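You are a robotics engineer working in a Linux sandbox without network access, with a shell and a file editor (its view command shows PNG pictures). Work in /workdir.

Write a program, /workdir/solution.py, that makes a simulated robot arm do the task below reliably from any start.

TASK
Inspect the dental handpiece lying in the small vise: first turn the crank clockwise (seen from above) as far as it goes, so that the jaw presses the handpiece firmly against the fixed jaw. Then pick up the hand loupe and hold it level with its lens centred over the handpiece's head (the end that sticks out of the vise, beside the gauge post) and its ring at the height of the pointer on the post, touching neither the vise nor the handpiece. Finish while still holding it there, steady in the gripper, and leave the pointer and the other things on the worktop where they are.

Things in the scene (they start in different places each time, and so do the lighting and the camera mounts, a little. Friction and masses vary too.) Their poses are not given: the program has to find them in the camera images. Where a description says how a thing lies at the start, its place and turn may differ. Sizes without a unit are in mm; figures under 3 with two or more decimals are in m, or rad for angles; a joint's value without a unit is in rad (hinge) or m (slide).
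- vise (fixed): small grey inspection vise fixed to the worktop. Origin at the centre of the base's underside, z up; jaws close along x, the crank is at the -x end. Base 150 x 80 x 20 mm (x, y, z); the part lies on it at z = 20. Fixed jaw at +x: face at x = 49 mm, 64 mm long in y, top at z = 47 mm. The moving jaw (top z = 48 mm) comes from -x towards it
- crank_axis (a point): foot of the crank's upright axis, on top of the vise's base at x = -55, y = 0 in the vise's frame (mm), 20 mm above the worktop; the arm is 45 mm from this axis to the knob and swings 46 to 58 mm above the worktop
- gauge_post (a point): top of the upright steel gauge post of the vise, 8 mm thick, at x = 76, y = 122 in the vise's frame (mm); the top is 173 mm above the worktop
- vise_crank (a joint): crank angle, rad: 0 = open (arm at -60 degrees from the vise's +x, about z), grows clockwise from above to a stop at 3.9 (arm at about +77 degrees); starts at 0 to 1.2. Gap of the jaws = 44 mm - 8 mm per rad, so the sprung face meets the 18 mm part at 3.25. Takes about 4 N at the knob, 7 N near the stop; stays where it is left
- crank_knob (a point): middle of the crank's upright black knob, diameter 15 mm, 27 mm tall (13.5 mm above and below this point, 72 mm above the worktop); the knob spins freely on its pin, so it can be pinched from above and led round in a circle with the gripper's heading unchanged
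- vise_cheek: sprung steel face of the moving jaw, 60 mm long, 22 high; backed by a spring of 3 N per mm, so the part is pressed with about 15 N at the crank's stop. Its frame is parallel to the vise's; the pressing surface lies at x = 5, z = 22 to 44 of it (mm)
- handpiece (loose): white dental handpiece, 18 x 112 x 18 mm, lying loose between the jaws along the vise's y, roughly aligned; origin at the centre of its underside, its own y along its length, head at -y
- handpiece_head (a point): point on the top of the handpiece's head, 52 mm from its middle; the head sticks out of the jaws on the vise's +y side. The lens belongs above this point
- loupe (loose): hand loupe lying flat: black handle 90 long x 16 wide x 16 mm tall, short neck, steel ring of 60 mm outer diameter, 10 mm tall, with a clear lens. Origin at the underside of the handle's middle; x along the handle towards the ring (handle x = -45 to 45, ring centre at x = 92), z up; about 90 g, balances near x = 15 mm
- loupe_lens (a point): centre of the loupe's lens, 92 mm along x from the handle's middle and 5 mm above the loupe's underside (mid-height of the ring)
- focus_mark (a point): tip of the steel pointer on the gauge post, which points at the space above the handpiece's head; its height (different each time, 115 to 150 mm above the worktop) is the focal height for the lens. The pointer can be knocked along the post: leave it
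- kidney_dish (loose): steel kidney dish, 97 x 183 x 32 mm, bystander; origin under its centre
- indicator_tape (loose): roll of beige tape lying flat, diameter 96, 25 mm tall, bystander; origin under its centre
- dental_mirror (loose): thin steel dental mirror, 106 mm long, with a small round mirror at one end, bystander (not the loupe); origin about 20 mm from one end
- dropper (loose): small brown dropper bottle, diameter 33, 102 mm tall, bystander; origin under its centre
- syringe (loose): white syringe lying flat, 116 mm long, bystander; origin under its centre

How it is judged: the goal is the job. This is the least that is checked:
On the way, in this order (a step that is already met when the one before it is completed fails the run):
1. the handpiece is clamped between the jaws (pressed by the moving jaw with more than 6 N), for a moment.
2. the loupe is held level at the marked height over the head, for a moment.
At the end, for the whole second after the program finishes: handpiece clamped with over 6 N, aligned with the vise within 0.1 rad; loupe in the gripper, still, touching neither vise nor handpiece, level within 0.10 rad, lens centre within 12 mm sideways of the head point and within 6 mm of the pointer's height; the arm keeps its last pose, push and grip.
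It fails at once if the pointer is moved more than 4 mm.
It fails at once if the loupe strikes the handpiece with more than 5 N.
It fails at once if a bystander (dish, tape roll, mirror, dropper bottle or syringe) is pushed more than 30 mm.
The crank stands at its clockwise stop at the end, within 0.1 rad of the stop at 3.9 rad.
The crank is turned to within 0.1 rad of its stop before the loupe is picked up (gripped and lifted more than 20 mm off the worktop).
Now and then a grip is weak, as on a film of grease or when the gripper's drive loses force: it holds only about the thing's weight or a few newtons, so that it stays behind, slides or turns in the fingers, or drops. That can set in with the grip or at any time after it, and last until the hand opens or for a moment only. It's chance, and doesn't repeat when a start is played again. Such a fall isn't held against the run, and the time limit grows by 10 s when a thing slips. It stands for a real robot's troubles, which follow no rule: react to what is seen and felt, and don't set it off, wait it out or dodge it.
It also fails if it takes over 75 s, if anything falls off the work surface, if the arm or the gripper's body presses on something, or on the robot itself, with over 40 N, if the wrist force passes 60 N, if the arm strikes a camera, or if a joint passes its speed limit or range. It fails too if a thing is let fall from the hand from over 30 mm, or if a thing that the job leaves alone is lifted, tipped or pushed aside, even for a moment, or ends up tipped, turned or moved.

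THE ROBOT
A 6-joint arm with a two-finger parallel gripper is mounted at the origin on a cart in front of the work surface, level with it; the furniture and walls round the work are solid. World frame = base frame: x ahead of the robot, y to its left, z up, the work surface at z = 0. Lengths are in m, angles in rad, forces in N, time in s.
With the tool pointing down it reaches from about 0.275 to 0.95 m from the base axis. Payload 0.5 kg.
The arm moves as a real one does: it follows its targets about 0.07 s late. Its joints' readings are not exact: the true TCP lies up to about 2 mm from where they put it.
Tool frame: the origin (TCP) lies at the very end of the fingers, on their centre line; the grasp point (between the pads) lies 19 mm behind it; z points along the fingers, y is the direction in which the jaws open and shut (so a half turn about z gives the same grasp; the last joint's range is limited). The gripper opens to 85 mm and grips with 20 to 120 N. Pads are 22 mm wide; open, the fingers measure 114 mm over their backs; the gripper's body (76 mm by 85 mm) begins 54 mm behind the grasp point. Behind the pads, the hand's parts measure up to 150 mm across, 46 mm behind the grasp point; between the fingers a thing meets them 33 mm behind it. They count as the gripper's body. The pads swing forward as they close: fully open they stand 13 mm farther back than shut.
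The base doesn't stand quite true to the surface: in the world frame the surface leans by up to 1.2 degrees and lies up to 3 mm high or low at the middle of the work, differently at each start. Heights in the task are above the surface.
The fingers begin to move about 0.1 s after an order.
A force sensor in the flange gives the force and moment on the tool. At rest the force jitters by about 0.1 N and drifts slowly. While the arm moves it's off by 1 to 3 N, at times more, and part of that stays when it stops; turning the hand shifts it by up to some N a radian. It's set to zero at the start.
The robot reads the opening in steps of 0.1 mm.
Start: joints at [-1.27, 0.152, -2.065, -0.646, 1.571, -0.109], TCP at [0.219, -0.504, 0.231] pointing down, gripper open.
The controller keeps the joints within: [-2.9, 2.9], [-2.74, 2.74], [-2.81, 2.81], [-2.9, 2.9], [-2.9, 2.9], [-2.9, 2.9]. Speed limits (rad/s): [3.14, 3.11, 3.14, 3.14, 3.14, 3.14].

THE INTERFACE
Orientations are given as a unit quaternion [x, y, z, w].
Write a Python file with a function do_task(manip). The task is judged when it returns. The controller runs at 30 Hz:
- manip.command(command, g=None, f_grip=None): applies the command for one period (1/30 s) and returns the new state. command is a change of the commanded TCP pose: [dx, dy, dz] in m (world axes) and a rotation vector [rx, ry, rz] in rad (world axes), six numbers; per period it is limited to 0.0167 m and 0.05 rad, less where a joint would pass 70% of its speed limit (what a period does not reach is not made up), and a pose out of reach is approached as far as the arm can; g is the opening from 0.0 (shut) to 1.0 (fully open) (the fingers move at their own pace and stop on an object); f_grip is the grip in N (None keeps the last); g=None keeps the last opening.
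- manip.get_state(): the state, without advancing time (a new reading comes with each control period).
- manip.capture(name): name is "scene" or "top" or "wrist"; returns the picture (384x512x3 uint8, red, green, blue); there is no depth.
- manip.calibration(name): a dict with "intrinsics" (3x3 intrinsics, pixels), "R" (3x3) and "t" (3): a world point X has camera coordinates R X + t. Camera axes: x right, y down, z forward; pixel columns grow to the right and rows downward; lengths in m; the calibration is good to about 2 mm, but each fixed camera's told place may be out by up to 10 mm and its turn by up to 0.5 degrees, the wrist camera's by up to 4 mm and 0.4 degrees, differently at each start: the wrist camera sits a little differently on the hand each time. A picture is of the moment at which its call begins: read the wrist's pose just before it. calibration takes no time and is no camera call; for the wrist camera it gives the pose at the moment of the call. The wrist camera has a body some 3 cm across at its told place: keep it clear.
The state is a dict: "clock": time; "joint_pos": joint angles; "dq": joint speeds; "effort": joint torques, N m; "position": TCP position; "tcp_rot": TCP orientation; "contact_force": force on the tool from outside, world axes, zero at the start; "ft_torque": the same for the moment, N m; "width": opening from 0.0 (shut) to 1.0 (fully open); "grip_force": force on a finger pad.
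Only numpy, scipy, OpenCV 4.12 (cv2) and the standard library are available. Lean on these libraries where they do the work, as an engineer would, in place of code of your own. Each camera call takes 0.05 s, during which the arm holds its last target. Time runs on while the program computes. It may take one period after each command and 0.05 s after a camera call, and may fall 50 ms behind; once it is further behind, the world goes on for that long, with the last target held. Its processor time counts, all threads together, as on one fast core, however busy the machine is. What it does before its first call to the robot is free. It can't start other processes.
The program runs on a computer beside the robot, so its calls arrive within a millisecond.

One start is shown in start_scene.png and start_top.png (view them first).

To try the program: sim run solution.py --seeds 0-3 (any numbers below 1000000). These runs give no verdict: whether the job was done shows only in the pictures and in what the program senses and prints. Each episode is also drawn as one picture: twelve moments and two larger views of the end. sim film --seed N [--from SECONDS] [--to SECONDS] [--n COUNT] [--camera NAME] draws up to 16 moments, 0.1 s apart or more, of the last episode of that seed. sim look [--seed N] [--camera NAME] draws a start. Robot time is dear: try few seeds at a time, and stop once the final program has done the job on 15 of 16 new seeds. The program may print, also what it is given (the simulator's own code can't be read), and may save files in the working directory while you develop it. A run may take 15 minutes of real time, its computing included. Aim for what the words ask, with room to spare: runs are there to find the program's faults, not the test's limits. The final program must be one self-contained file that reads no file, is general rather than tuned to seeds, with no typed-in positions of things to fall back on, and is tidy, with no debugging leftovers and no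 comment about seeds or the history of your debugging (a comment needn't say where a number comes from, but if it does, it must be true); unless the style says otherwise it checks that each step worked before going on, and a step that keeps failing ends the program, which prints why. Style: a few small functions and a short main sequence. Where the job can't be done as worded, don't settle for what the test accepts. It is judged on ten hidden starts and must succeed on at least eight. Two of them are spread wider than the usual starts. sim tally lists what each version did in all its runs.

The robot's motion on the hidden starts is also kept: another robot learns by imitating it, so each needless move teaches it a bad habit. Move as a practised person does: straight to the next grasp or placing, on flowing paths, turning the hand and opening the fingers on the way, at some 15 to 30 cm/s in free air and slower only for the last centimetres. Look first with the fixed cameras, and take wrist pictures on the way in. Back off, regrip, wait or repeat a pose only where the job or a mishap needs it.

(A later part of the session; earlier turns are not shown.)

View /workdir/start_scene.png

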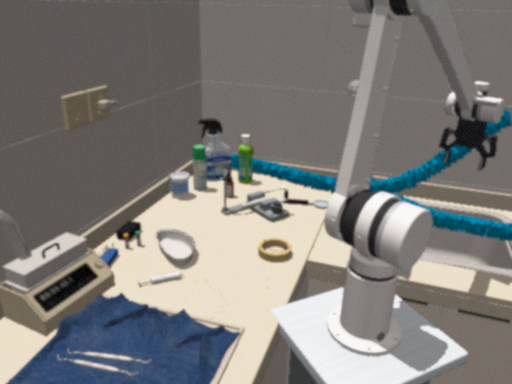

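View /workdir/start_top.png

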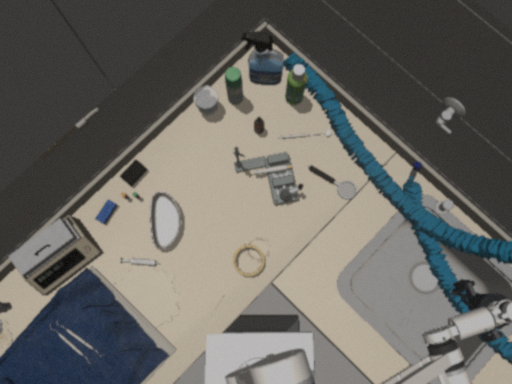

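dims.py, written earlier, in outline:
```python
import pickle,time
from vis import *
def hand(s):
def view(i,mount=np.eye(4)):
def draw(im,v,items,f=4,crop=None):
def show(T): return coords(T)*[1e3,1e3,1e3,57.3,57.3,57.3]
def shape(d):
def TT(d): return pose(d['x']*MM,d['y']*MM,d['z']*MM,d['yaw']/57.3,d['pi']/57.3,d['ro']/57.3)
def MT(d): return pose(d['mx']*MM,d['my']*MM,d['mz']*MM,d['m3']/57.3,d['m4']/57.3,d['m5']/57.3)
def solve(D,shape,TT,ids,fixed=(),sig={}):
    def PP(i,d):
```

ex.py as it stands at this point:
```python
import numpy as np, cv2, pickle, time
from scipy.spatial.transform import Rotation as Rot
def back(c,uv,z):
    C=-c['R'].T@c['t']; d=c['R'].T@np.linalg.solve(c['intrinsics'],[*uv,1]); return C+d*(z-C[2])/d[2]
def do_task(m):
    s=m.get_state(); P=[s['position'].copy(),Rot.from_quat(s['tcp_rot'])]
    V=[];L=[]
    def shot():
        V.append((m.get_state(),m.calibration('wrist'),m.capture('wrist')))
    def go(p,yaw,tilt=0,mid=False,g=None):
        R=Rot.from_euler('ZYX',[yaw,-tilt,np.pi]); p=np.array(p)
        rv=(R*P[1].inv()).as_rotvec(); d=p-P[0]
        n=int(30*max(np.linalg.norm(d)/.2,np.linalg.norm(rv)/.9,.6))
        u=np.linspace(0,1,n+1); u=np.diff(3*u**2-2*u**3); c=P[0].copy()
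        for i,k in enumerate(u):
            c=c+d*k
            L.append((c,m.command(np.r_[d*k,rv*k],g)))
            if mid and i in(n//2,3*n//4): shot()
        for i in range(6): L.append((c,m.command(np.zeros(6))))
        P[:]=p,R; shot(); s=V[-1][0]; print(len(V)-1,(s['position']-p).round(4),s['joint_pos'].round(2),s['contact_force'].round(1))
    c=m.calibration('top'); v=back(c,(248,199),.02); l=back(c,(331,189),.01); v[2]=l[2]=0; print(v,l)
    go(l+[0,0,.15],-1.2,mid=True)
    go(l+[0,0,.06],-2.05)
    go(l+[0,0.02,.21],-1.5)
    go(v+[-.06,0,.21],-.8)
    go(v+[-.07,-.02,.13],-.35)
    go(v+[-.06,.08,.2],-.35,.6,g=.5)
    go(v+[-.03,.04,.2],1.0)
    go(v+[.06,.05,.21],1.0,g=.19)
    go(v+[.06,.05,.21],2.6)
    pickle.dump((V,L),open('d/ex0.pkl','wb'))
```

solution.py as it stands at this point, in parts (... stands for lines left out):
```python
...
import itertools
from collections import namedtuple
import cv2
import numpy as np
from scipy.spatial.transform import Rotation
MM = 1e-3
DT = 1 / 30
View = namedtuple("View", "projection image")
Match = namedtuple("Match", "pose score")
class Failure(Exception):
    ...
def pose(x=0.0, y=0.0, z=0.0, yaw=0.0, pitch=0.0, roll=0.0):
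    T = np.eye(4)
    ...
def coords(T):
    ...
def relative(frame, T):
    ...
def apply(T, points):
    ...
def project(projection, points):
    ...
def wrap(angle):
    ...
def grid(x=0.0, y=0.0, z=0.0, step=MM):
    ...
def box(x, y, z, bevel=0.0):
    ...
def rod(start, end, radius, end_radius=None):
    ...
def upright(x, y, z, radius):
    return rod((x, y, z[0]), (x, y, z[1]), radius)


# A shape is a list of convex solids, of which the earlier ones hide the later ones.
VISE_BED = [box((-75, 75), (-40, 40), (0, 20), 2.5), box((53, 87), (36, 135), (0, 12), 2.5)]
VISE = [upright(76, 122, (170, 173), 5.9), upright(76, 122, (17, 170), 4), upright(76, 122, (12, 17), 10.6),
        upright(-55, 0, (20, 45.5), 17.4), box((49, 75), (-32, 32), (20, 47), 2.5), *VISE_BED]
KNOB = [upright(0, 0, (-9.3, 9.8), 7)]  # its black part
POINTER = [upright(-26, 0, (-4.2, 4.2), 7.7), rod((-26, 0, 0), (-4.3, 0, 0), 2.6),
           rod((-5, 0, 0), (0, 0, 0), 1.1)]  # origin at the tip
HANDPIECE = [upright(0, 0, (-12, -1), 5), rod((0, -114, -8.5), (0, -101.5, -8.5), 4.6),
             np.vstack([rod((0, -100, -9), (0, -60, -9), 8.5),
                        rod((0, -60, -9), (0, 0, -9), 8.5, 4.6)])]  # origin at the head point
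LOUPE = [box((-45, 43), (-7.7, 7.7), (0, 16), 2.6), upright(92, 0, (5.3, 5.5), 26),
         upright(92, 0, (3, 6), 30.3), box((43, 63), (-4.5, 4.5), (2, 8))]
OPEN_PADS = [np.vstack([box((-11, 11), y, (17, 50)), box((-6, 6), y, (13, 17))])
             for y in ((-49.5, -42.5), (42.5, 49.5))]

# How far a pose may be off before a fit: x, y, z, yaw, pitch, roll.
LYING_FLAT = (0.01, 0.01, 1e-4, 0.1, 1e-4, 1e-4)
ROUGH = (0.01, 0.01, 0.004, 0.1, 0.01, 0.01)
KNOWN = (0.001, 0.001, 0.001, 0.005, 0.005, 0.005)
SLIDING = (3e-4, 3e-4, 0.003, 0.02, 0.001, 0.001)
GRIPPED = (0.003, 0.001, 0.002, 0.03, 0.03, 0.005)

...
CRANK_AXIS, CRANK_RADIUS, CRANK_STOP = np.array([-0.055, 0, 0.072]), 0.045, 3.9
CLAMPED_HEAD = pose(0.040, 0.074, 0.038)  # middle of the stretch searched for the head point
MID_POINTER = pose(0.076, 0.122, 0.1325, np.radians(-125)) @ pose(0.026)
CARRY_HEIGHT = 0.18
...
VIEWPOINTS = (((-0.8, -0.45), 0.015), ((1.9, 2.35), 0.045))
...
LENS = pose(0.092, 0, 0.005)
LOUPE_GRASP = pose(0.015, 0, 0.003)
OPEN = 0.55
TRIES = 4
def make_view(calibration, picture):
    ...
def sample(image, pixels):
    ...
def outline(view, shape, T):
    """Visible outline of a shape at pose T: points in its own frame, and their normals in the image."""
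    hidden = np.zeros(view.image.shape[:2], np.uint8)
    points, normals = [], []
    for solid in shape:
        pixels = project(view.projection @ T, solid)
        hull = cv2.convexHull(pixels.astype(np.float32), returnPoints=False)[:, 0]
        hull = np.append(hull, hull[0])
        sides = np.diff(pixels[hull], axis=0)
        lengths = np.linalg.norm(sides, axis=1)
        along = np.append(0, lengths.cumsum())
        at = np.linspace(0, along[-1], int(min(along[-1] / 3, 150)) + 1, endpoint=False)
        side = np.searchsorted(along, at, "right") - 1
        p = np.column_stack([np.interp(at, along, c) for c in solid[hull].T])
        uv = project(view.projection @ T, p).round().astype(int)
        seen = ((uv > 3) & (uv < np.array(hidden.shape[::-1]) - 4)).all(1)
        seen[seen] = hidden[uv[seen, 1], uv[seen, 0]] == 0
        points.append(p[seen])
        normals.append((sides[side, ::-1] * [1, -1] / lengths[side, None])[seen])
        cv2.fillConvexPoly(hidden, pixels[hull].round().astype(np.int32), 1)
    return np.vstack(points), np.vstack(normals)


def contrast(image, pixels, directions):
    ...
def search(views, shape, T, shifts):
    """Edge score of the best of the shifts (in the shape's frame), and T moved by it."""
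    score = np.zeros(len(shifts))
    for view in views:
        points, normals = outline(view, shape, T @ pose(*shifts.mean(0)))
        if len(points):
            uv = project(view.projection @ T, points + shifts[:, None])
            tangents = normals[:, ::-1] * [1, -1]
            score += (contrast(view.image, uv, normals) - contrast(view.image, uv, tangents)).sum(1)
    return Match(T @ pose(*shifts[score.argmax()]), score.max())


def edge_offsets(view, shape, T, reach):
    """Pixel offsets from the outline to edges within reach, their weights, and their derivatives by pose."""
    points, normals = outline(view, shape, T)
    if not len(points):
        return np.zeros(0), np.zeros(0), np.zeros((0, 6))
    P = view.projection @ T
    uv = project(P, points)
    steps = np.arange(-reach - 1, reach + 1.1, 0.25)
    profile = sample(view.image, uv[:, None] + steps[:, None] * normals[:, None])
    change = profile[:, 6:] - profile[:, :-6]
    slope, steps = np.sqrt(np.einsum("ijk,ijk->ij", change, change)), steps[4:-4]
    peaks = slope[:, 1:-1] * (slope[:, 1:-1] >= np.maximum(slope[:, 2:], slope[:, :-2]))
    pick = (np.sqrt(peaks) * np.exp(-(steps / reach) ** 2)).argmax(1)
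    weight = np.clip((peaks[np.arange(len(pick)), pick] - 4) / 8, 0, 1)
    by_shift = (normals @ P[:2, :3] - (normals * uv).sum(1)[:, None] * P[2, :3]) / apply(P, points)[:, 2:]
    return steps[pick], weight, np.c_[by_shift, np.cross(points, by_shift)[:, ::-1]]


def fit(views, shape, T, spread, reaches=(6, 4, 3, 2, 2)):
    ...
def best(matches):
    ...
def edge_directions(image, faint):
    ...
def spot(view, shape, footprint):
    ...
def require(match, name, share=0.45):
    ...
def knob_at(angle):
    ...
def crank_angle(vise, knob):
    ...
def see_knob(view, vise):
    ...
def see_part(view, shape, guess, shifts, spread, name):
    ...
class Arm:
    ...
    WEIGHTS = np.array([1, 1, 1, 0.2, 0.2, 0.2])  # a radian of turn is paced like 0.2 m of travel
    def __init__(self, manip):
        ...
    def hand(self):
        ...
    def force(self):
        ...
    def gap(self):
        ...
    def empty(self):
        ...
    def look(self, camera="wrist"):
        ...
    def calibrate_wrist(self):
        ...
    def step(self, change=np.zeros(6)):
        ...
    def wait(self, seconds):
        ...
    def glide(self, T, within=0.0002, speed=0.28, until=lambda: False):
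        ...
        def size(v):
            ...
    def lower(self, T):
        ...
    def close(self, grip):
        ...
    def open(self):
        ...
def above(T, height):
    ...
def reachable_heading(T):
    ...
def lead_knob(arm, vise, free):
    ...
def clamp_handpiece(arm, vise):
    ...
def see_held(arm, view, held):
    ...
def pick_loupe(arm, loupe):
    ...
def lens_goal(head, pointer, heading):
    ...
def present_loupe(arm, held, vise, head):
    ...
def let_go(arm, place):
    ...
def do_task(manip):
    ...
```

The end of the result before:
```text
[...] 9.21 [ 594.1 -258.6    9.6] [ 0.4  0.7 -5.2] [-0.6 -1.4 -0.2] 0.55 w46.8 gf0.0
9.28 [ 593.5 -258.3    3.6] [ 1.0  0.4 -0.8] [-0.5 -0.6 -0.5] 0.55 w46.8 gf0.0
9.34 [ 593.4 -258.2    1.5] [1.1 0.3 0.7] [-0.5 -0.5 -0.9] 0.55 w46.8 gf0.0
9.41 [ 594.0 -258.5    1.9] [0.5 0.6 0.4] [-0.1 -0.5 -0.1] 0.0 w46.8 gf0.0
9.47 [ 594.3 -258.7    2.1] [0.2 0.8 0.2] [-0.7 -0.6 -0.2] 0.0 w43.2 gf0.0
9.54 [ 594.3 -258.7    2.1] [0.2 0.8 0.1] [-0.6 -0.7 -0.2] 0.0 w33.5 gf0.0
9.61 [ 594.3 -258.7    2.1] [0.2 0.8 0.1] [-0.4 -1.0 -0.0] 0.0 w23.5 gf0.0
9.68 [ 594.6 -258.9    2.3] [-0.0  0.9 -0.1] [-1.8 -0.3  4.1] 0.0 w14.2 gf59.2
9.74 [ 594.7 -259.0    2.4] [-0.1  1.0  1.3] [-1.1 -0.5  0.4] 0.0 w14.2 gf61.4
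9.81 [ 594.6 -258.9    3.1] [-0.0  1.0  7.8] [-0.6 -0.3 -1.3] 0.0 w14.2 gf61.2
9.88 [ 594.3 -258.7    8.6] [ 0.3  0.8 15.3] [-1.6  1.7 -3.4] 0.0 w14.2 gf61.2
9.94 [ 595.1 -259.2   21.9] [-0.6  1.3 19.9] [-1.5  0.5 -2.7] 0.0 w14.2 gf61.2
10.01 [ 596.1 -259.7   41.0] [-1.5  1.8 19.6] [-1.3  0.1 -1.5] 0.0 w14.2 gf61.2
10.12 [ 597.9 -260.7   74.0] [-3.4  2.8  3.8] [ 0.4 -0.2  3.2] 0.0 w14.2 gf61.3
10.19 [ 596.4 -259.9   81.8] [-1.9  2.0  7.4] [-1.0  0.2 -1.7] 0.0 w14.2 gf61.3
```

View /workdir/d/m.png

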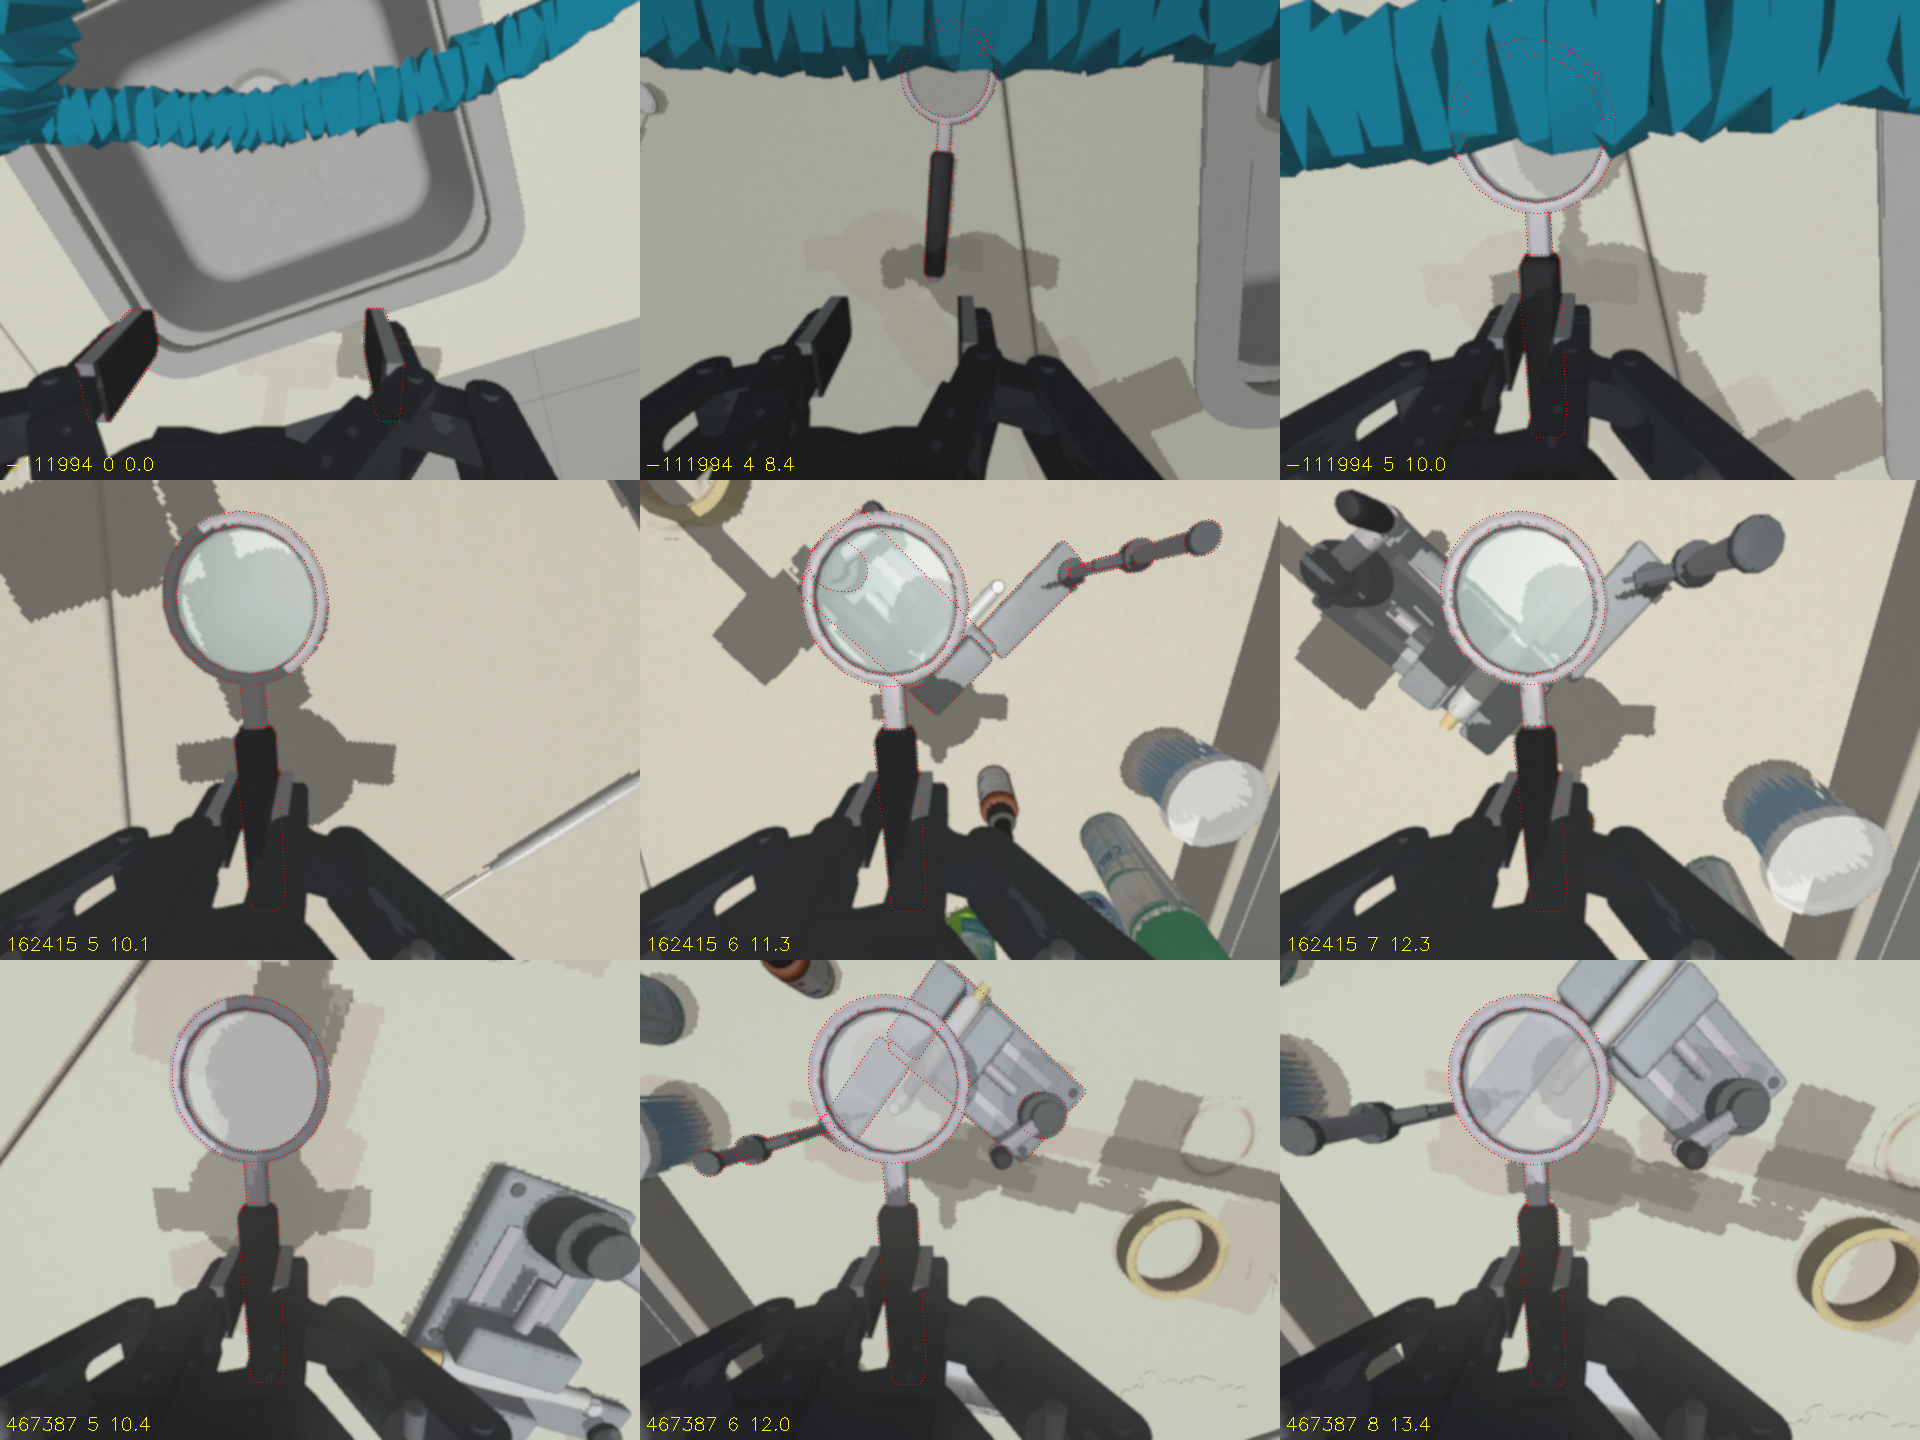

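```bash
cd /workdir; cat > ring.py <<'E'
import pickle
from solution import *
rows=[]
for a,i in [(288049,5),(288049,7),(467387,5),(467387,8),(162415,5),(162415,7),(307755,7),(306585,7),(467387,4),(306585,4)]:
    G=pickle.load(open(f'd/run_{a}.pkl','rb'));im=G['shots'][i][3]
    j,n,P,T,sc,_=[f for f in G['fits'] if f[0]==i and f[1]=='LOUPE'][0]
    an,r=np.meshgrid(np.linspace(-np.pi,np.pi,1500),np.arange(21,35,.1))
    o=sample(im,project(P@T,np.dstack([92+r*np.cos(an),r*np.sin(an),5+0*r])*MM))[...,::-1].copy()
    o[50,::12]=o[90,::12]=(0,0,255);rows.append(o)
cv2.imwrite('d/m.png',np.vstack(rows))
E
python ring.py
```

View /workdir/d/m.png

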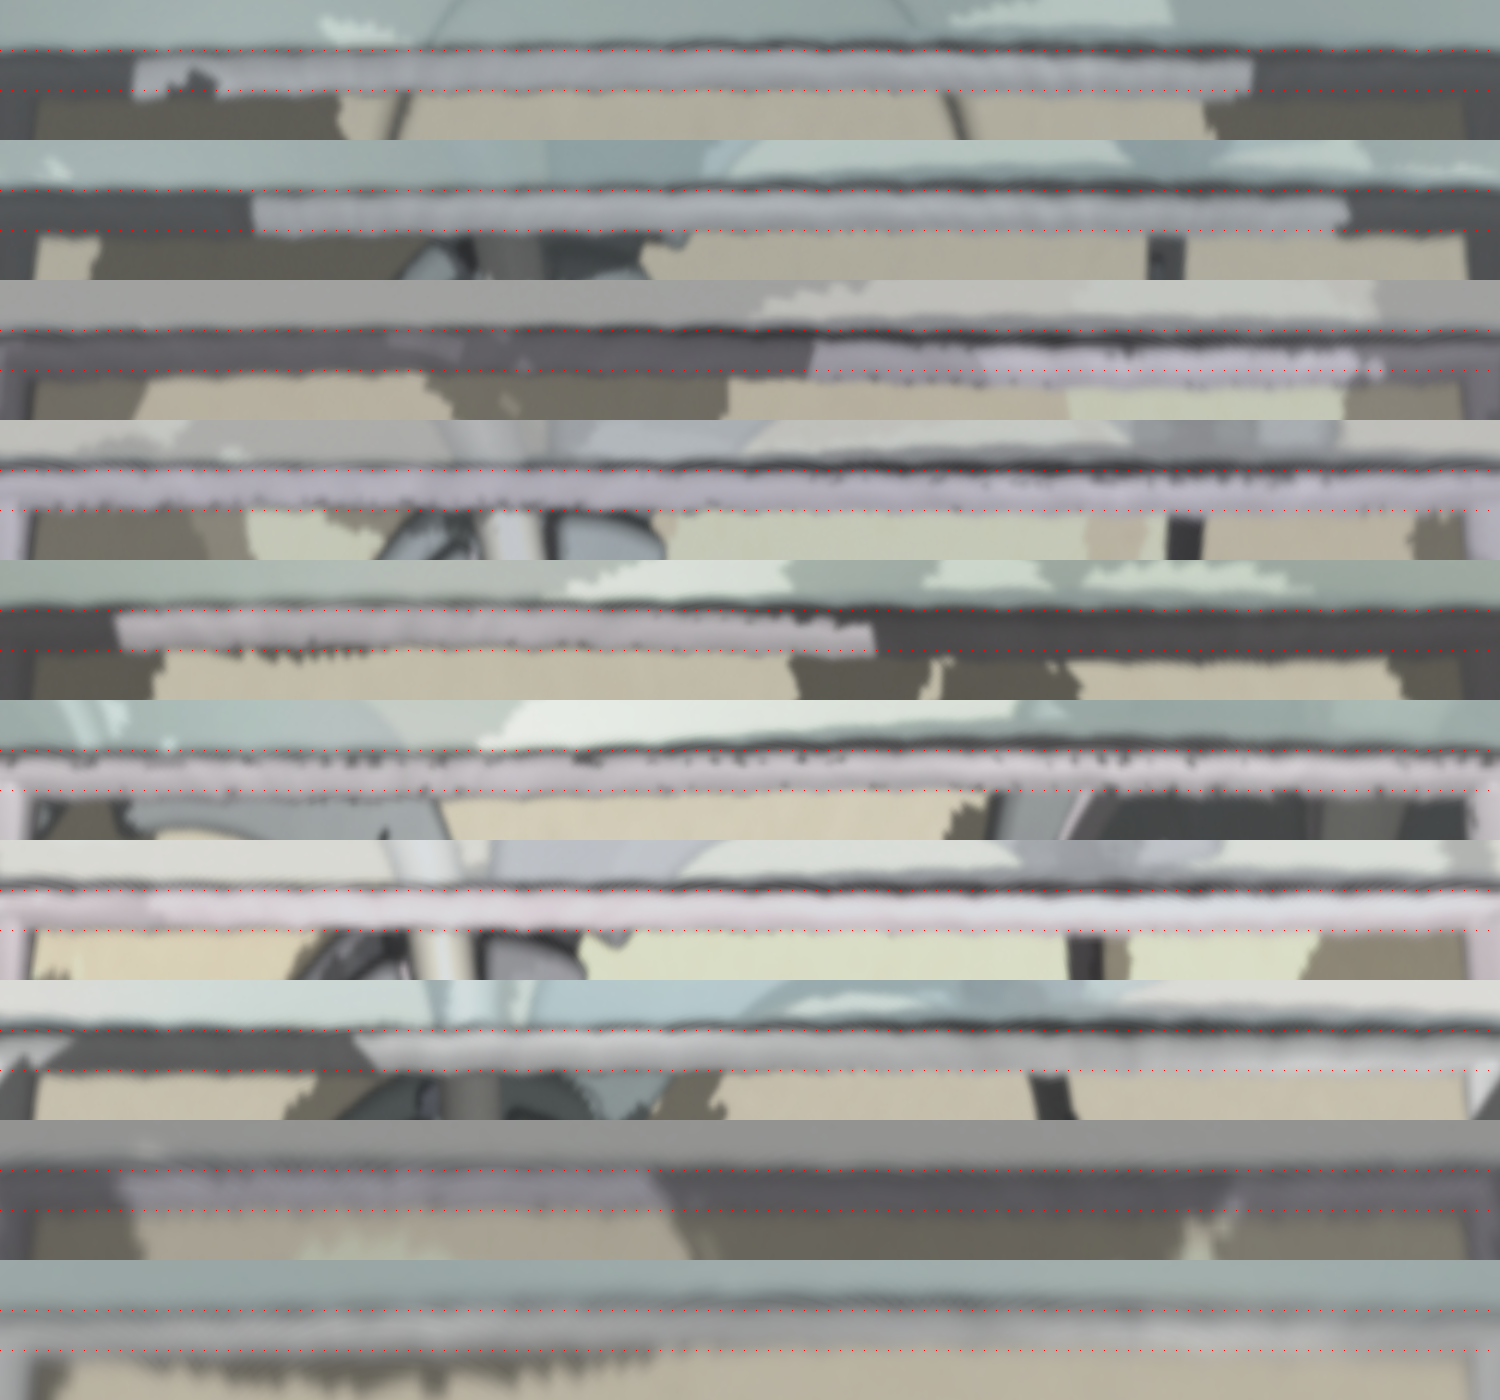

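```bash
cd /workdir; python - <<'E'
s=open('ex.py').read()
s=s[:s.index("    c=m.calibration('top')")]+'''    shot()
    l=np.array([.5995,-.1956,0]);y=-2.066;u=np.array([np.cos(y),np.sin(y),0]);w=np.array([-u[1],u[0],0]);z=np.array([0,0,1])
    go(l+.015*u+.13*w+.06*z,y,g=.25)
    go(l+.015*u+.1*w+.03*z,y)
    go(l+.015*u-.05*w+.03*z,y)
    go(l+.06*u+.03*z,y)
    go(l+.015*u+.03*z,y)
    go(l+.015*u+.004*z,y)
    f0=m.get_state()['contact_force'][2]
    for i in range(70):
        s=m.command([0,0,-.0002,0,0,0]);f=s['contact_force'][2]-f0
        if f>1:print(s['position'][2]*1e3,f)
        if f>4:break
    shot()
    pickle.dump((V,L),open('d/ex1.pkl','wb'))
'''
open('ex1.py','w').write(s)
s=open('solution.py').read()
def rep(a,b):
    global s
    assert a in s,a
    s=s.replace(a,b)
rep('''LOUPE = [box((-45, 43), (-7.7, 7.7), (0, 16), 2.6), upright(92, 0, (5.3, 5.5), 26),
''','''GLASS = upright(92, 0, (5.3, 5.5), 25.5)
LOUPE = [box((-45, 43), (-7.7, 7.7), (0, 16), 2.6), GLASS,
''')
rep('''points in its own frame, and their normals in the image."""''','''points in its frame, their image normals, and which edge the glass."""''')
rep("points, normals = [], []","points, normals, glass = [], [], []")
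rep("        cv2.fillConvexPoly(hidden","        glass.append(np.full(seen.sum(), solid is GLASS))\n        cv2.fillConvexPoly(hidden")
rep("np.vstack(points), np.vstack(normals)","np.vstack(points), np.vstack(normals), np.concatenate(glass)")
rep("points, normals = outline(view, shape, T @","points, normals, _ = outline(view, shape, T @")
rep("points, normals = outline(view, shape, T)","points, normals, glass = outline(view, shape, T)")
rep("    pick = (np","    peaks[glass] *= change[glass, 1:-1, 0] < 0  # the glass is always lighter than the rim's inner wall\n    pick = (np")
open('solution.py','w').write(s)
E
sim run ex1.py --seeds 0
cat > dims4.py <<'E'
import dims,solution
from dims import *
V+=pickle.load(open('d/ex1.pkl','rb'))[0]
dims.edge_offsets=solution.edge_offsets
M={'mx': -2.83, 'my': -2.17, 'mz': 3.17, 'm3': -0.32, 'm4': -0.05, 'm5': 0.42}
def ls(d):
    solution.GLASS=rod((92,0,d['lz']-.01),(92,0,d['lz']),d['ri'])
    return [box((d['tx'],d['hx']),(-d['hw'],d['hw']),(8-d['hh'],8+d['hh']),d['bev']),solution.GLASS,rod((92,0,d['r0']),(92,0,d['r1']),d['ro_']),rod((43,0,d['nz']),(63,0,d['nz']),d['nw'])]
l=dict(M,x=599.4,y=-195.6,z=-2.7,yaw=-118.4,pi=.6,ro=0,tx=-45,hx=43,hw=7.7,hh=8,bev=3,lz=6,ri=25.3,ro_=30.2,r0=2,r1=8,nw=4.5,nz=5)
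for ids in ([2,3,4,7,12,13,14,15,16,17],[3,12,13,14,15,16,17]):
  r=solve(l,ls,TT,ids,sig=dict(pi=1,ro=1,mx=.1,my=.1,mz=.01,m3=.1,m4=.1,m5=.1))
cv2.imwrite('d/m.png',np.vstack([np.hstack([draw(V[i][2],view(i,MT(r)),[(ls(r),TT(r))],2) for i in p]) for p in((12,13),(14,17))]))
E
python dims4.py
```

View /workdir/d/m.png

```text
seed 0: ran (9.73 s)
  peaks (forces smoothed over 0.04 s; joint_speed as a share of its limit): {'wrist_N': 11.72, 'joint_speed': 0.29}
  printed:
    1 [ 0.0002 -0.0005  0.0009] [-0.44  0.8  -1.56 -0.79  1.57  1.62] [ 6.2 -4.1 -0.4]
    2 [-0.0004 -0.0002 -0.0001] [-0.44  0.8  -1.66 -0.89  1.57  1.62] [ 5.6 -4.4 -0.7]
    3 [-0.0015  0.0004 -0.0017] [-0.43  0.62 -2.1  -1.14  1.57  1.64] [ 6.2 -4.4 -0.4]
    4 [ 0.0007 -0.0015  0.0008] [-0.51  0.67 -1.97 -1.07  1.57  1.56] [ 5.6 -3.9 -0.6]
    5 [0.0003 0.0002 0.0006] [-0.43  0.67 -1.96 -1.06  1.57  1.63] [ 5.4 -4.2 -0.1]
    6 [ 0.0001  0.0004 -0.0004] [-0.43  0.73 -1.95 -1.11  1.57  1.63] [ 6.1 -4.8 -0.5]
    0.008059906808095124 2.6420900356709693
    -0.05710187671375058 8.806872821785579
seed 0 drawn, picture: /workdir/pics/film_10_0.png
1 run
{'mx': -1.77, 'my': -3.21, 'mz': 4.59, 'm3': -0.32, 'm4': 0.23, 'm5': 0.76, 'x': 600.2, 'y': -194.86, 'z': -2.46, 'yaw': -118.44, 'pi': 0.45, 'ro': -0.45, 'tx': -44.67, 'hx': 43.33, 'hw': 7.66, 'hh': 6.03, 'bev': 1.44, 'lz': 6.83, 'ri': 24.99, 'ro_': 29.85, 'r0': 0.85, 'r1': 8.61, 'nw': 4.84, 'nz': 5.92}
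{'mx': -2.83, 'my': -2.17, 'mz': 3.17, 'm3': -0.32, 'm4': 0.24, 'm5': 0.79, 'x': 598.75, 'y': -195.29, 'z': -1.0, 'yaw': -118.42, 'pi': 0.44, 'ro': -0.51, 'tx': -44.95, 'hx': 43.17, 'hw': 7.67, 'hh': 5.83, 'bev': 1.28, 'lz': 6.84, 'ri': 24.98, 'ro_': 29.83, 'r0': 0.61, 'r1': 8.69, 'nw': 4.86, 'nz': 5.9}
```

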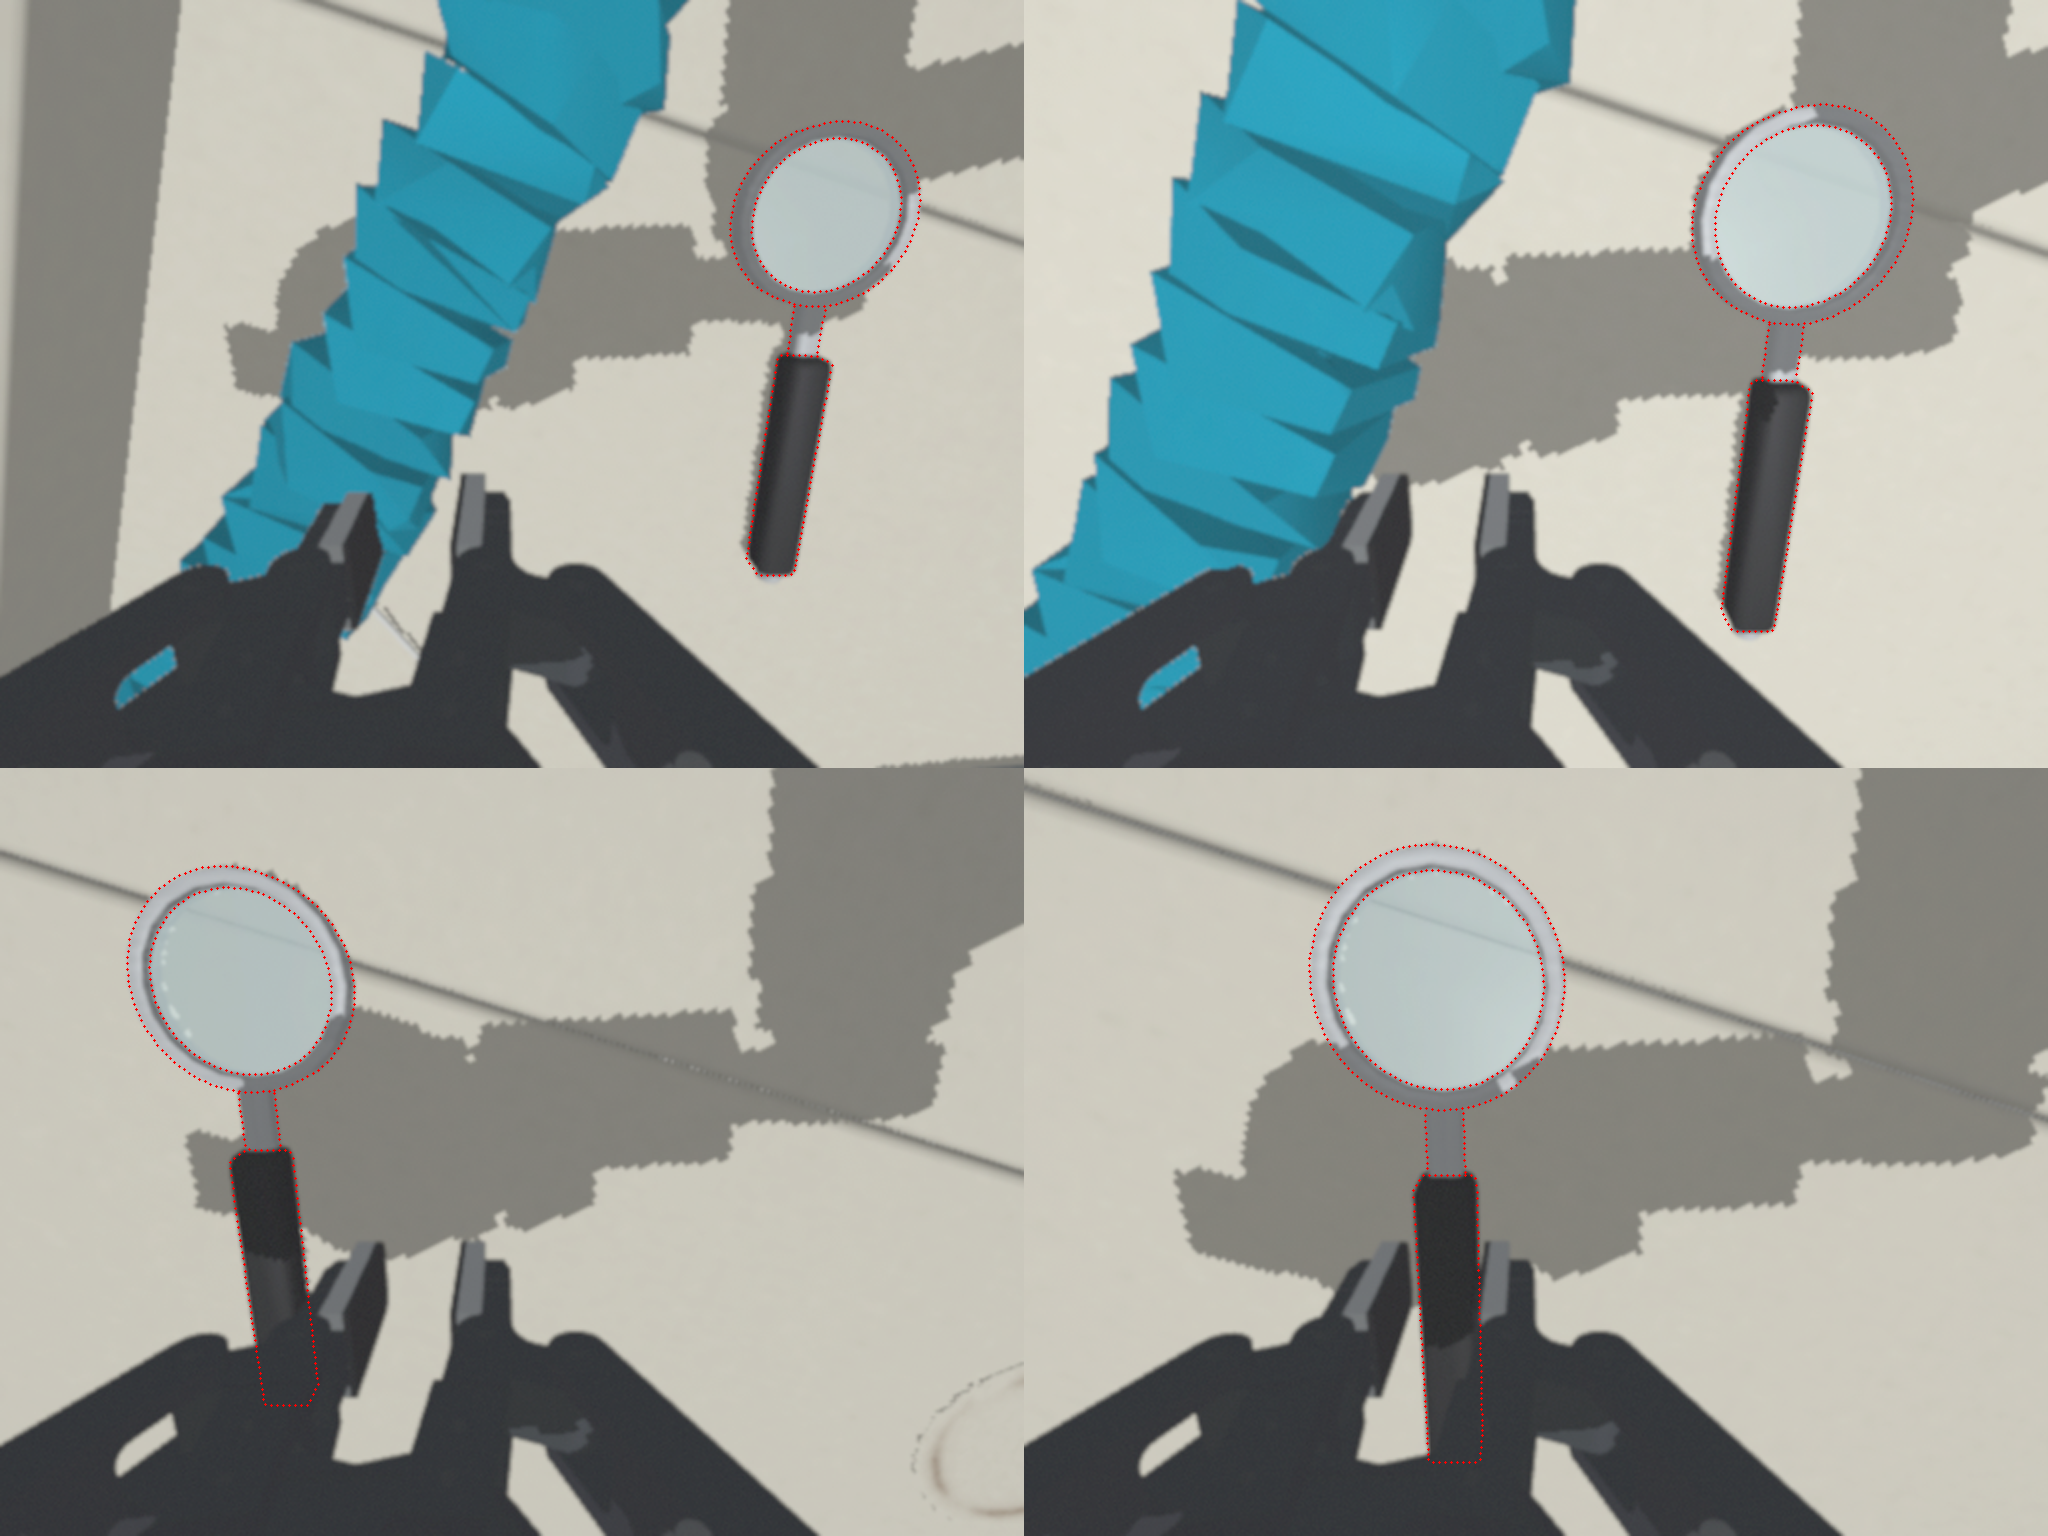

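```bash
cd /workdir; python - <<'E'
s=open('solution.py').read()
a=s.index('GLASS =');b=s.index('# How far a pose')
s=s[:a]+'''GLASS = upright(92, 0, (6.9, 7), 25)
LOUPE = [rod((-44.5, 0, 8), (43.2, 0, 8), 7.8), GLASS, upright(92, 0, (1, 8.8), 29.9), rod((43, 0, 6), (63, 0, 6), 4.9)]
OPEN_PADS = [np.vstack([box((-11, 11), y, (18, 51)), box((-6, 6), y, (14, 18))])
             for y in ((-49.5, -42.5), (42.5, 49.5))]

'''+s[b:]
open('solution.py','w').write(s)
E
cat > rp.py <<'E'
import pickle,glob,sys
from solution import *
np.set_printoptions(suppress=True,precision=1,linewidth=170,floatmode='fixed')
U=np.array([1e3]*3+[57.3]*3)
for f in [f'd/run_{a}.pkl' for a in sys.argv[1:]] or glob.glob('d/run_*'):
    G=pickle.load(open(f,'rb'));print(f);vise=None
    for i,n,P,T,sc,T0 in G['fits']:
        cam,st,c,im=G['shots'][i]
        if cam!='wrist' or i>8: continue
        H=pose(*st['position']);H[:3,:3]=Rotation.from_quat(st['tcp_rot']).as_matrix()*[1,-1,-1];v=View(P,make_view(c,im).image)
        if n=='VISE':vise=T
        if n=='LOUPE' and i==4: m=fit([v],LOUPE,T0,ROUGH);print(' table',coords(m.pose)*U,round(m.score,2),'old z',round(T[2,3]*1e3,1))
        if n=='LOUPE' and st['width']<.3:
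            m=fit([v],LOUPE,H@np.linalg.inv(LOUPE_GRASP),GRIPPED);ex=''
            if i>5:
                s=fit([v],VISE,vise,KNOWN);p=fit([v],POINTER,search([v],POINTER,s.pose@MID_POINTER,grid(z=.022)).pose,SLIDING)
                ex='vise %.2f ptr world z %.1f in vise %.1f (%.2f) lens-ptr dz %.1f'%(s.score,p.pose[2,3]*1e3,relative(s.pose,p.pose)[2,3]*1e3,p.score,((m.pose@LENS)[2,3]-p.pose[2,3])*1e3)
            print(' ',i,coords(relative(H,m.pose@LENS))*U,round(m.score,2),ex)
E
python rp.py
```

```text
d/run_226073.pkl
 table [ 625.9 -258.9   -4.1 -165.8    0.1   -0.0] 0.89 old z -2.4
  5 [77.1  0.5  1.3  0.1  0.4 -0.0] 0.76 
  6 [77.1  0.5  1.6 -0.0  0.2  0.0] 0.72 vise 0.70 ptr world z 111.7 in vise 117.1 (0.64) lens-ptr dz 60.0
  7 [77.1  0.4  1.7 -0.0  0.2  0.0] 0.75 vise 0.70 ptr world z 111.4 in vise 117.0 (0.60) lens-ptr dz 1.7
  8 [77.1  0.3  1.8 -0.0  0.2  0.0] 0.75 vise 0.71 ptr world z 111.6 in vise 117.0 (0.60) lens-ptr dz -2.1
d/run_-111994.pkl
 table [ 587.7 -245.8   -0.9  -59.7    0.1   -0.0] 0.61 old z -0.9
  5 [76.9  0.1  2.3 -0.2  0.3 -0.0] 0.42 
d/run_306585.pkl
 table [ 561.2 -202.0   -7.0  -17.9    0.2    0.0] 0.95 old z -5.1
  5 [75.6  0.2  2.5 -0.3  0.1 -0.0] 0.79 
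  6 [75.6  0.0  2.7 -0.4 -0.1 -0.0] 0.77 vise 0.68 ptr world z 135.7 in vise 139.1 (0.86) lens-ptr dz 40.8
  7 [75.6  0.0  2.7 -0.4 -0.3  0.0] 0.78 vise 0.74 ptr world z 135.7 in vise 139.1 (0.76) lens-ptr dz 0.2
d/run_162415.pkl
 table [ 578.4 -190.2   -5.2  145.4    0.1   -0.1] 0.91 old z -6.4
  5 [78.6  2.0  1.8  0.9  0.5 -0.0] 0.73 
  6 [78.7  1.9  1.8  0.9  0.6  0.0] 0.74 vise 0.76 ptr world z 117.8 in vise 120.1 (0.77) lens-ptr dz 57.8
  7 [78.7  2.0  1.6  1.0  0.8 -0.0] 0.73 vise 0.71 ptr world z 117.7 in vise 120.2 (0.73) lens-ptr dz -0.8
  8 [78.7  2.0  1.7  1.0  0.9  0.0] 0.72 vise 0.71 ptr world z 117.9 in vise 120.3 (0.71) lens-ptr dz -2.1
d/run_467387.pkl
 table [ 582.6 -121.2    0.5  163.1   -0.1    0.0] 0.98 old z 0.2
  5 [78.1  0.7  3.2  0.1 -0.1  0.0] 0.77 
  6 [78.1  1.1  2.5  0.3  0.3  0.0] 0.76 vise 0.78 ptr world z 132.8 in vise 135.2 (0.61) lens-ptr dz 50.2
  7 [78.1  1.0  2.6  0.3  0.1  0.0] 0.74 vise 0.78 ptr world z 132.4 in vise 135.1 (0.69) lens-ptr dz 0.8
  8 [78.1  1.0  2.6  0.3  0.2  0.0] 0.76 vise 0.80 ptr world z 132.6 in vise 135.2 (0.74) lens-ptr dz -1.7
d/run_288049.pkl
 table [ 600.8 -195.3   -3.0 -118.9    0.2   -0.0] 0.94 old z -2.4
  5 [76.3  0.6  1.7 -0.0  0.8 -0.0] 0.77 
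  6 [76.3  0.7  1.3 -0.0  0.5 -0.0] 0.78 vise 0.70 ptr world z 148.4 in vise 148.0 (0.63) lens-ptr dz 29.5
  7 [76.3  0.7  1.4 -0.1  0.5 -0.0] 0.79 vise 0.67 ptr world z 148.8 in vise 148.9 (0.66) lens-ptr dz -0.9
d/run_307755.pkl
 table [ 443.2 -159.3   -3.5  -16.5    0.2    0.0] 0.78 old z -2.1
  5 [76.5  0.1 -1.7 -0.1  1.5  0.0] 0.77 
  6 [76.6  0.2 -2.2  0.0  1.7  0.0] 0.75 vise 0.78 ptr world z 147.7 in vise 150.9 (0.83) lens-ptr dz 23.4
  7 [76.5  0.2 -2.0 -0.0  1.4  0.0] 0.77 vise 0.78 ptr world z 147.9 in vise 151.1 (0.82) lens-ptr dz -2.3
```

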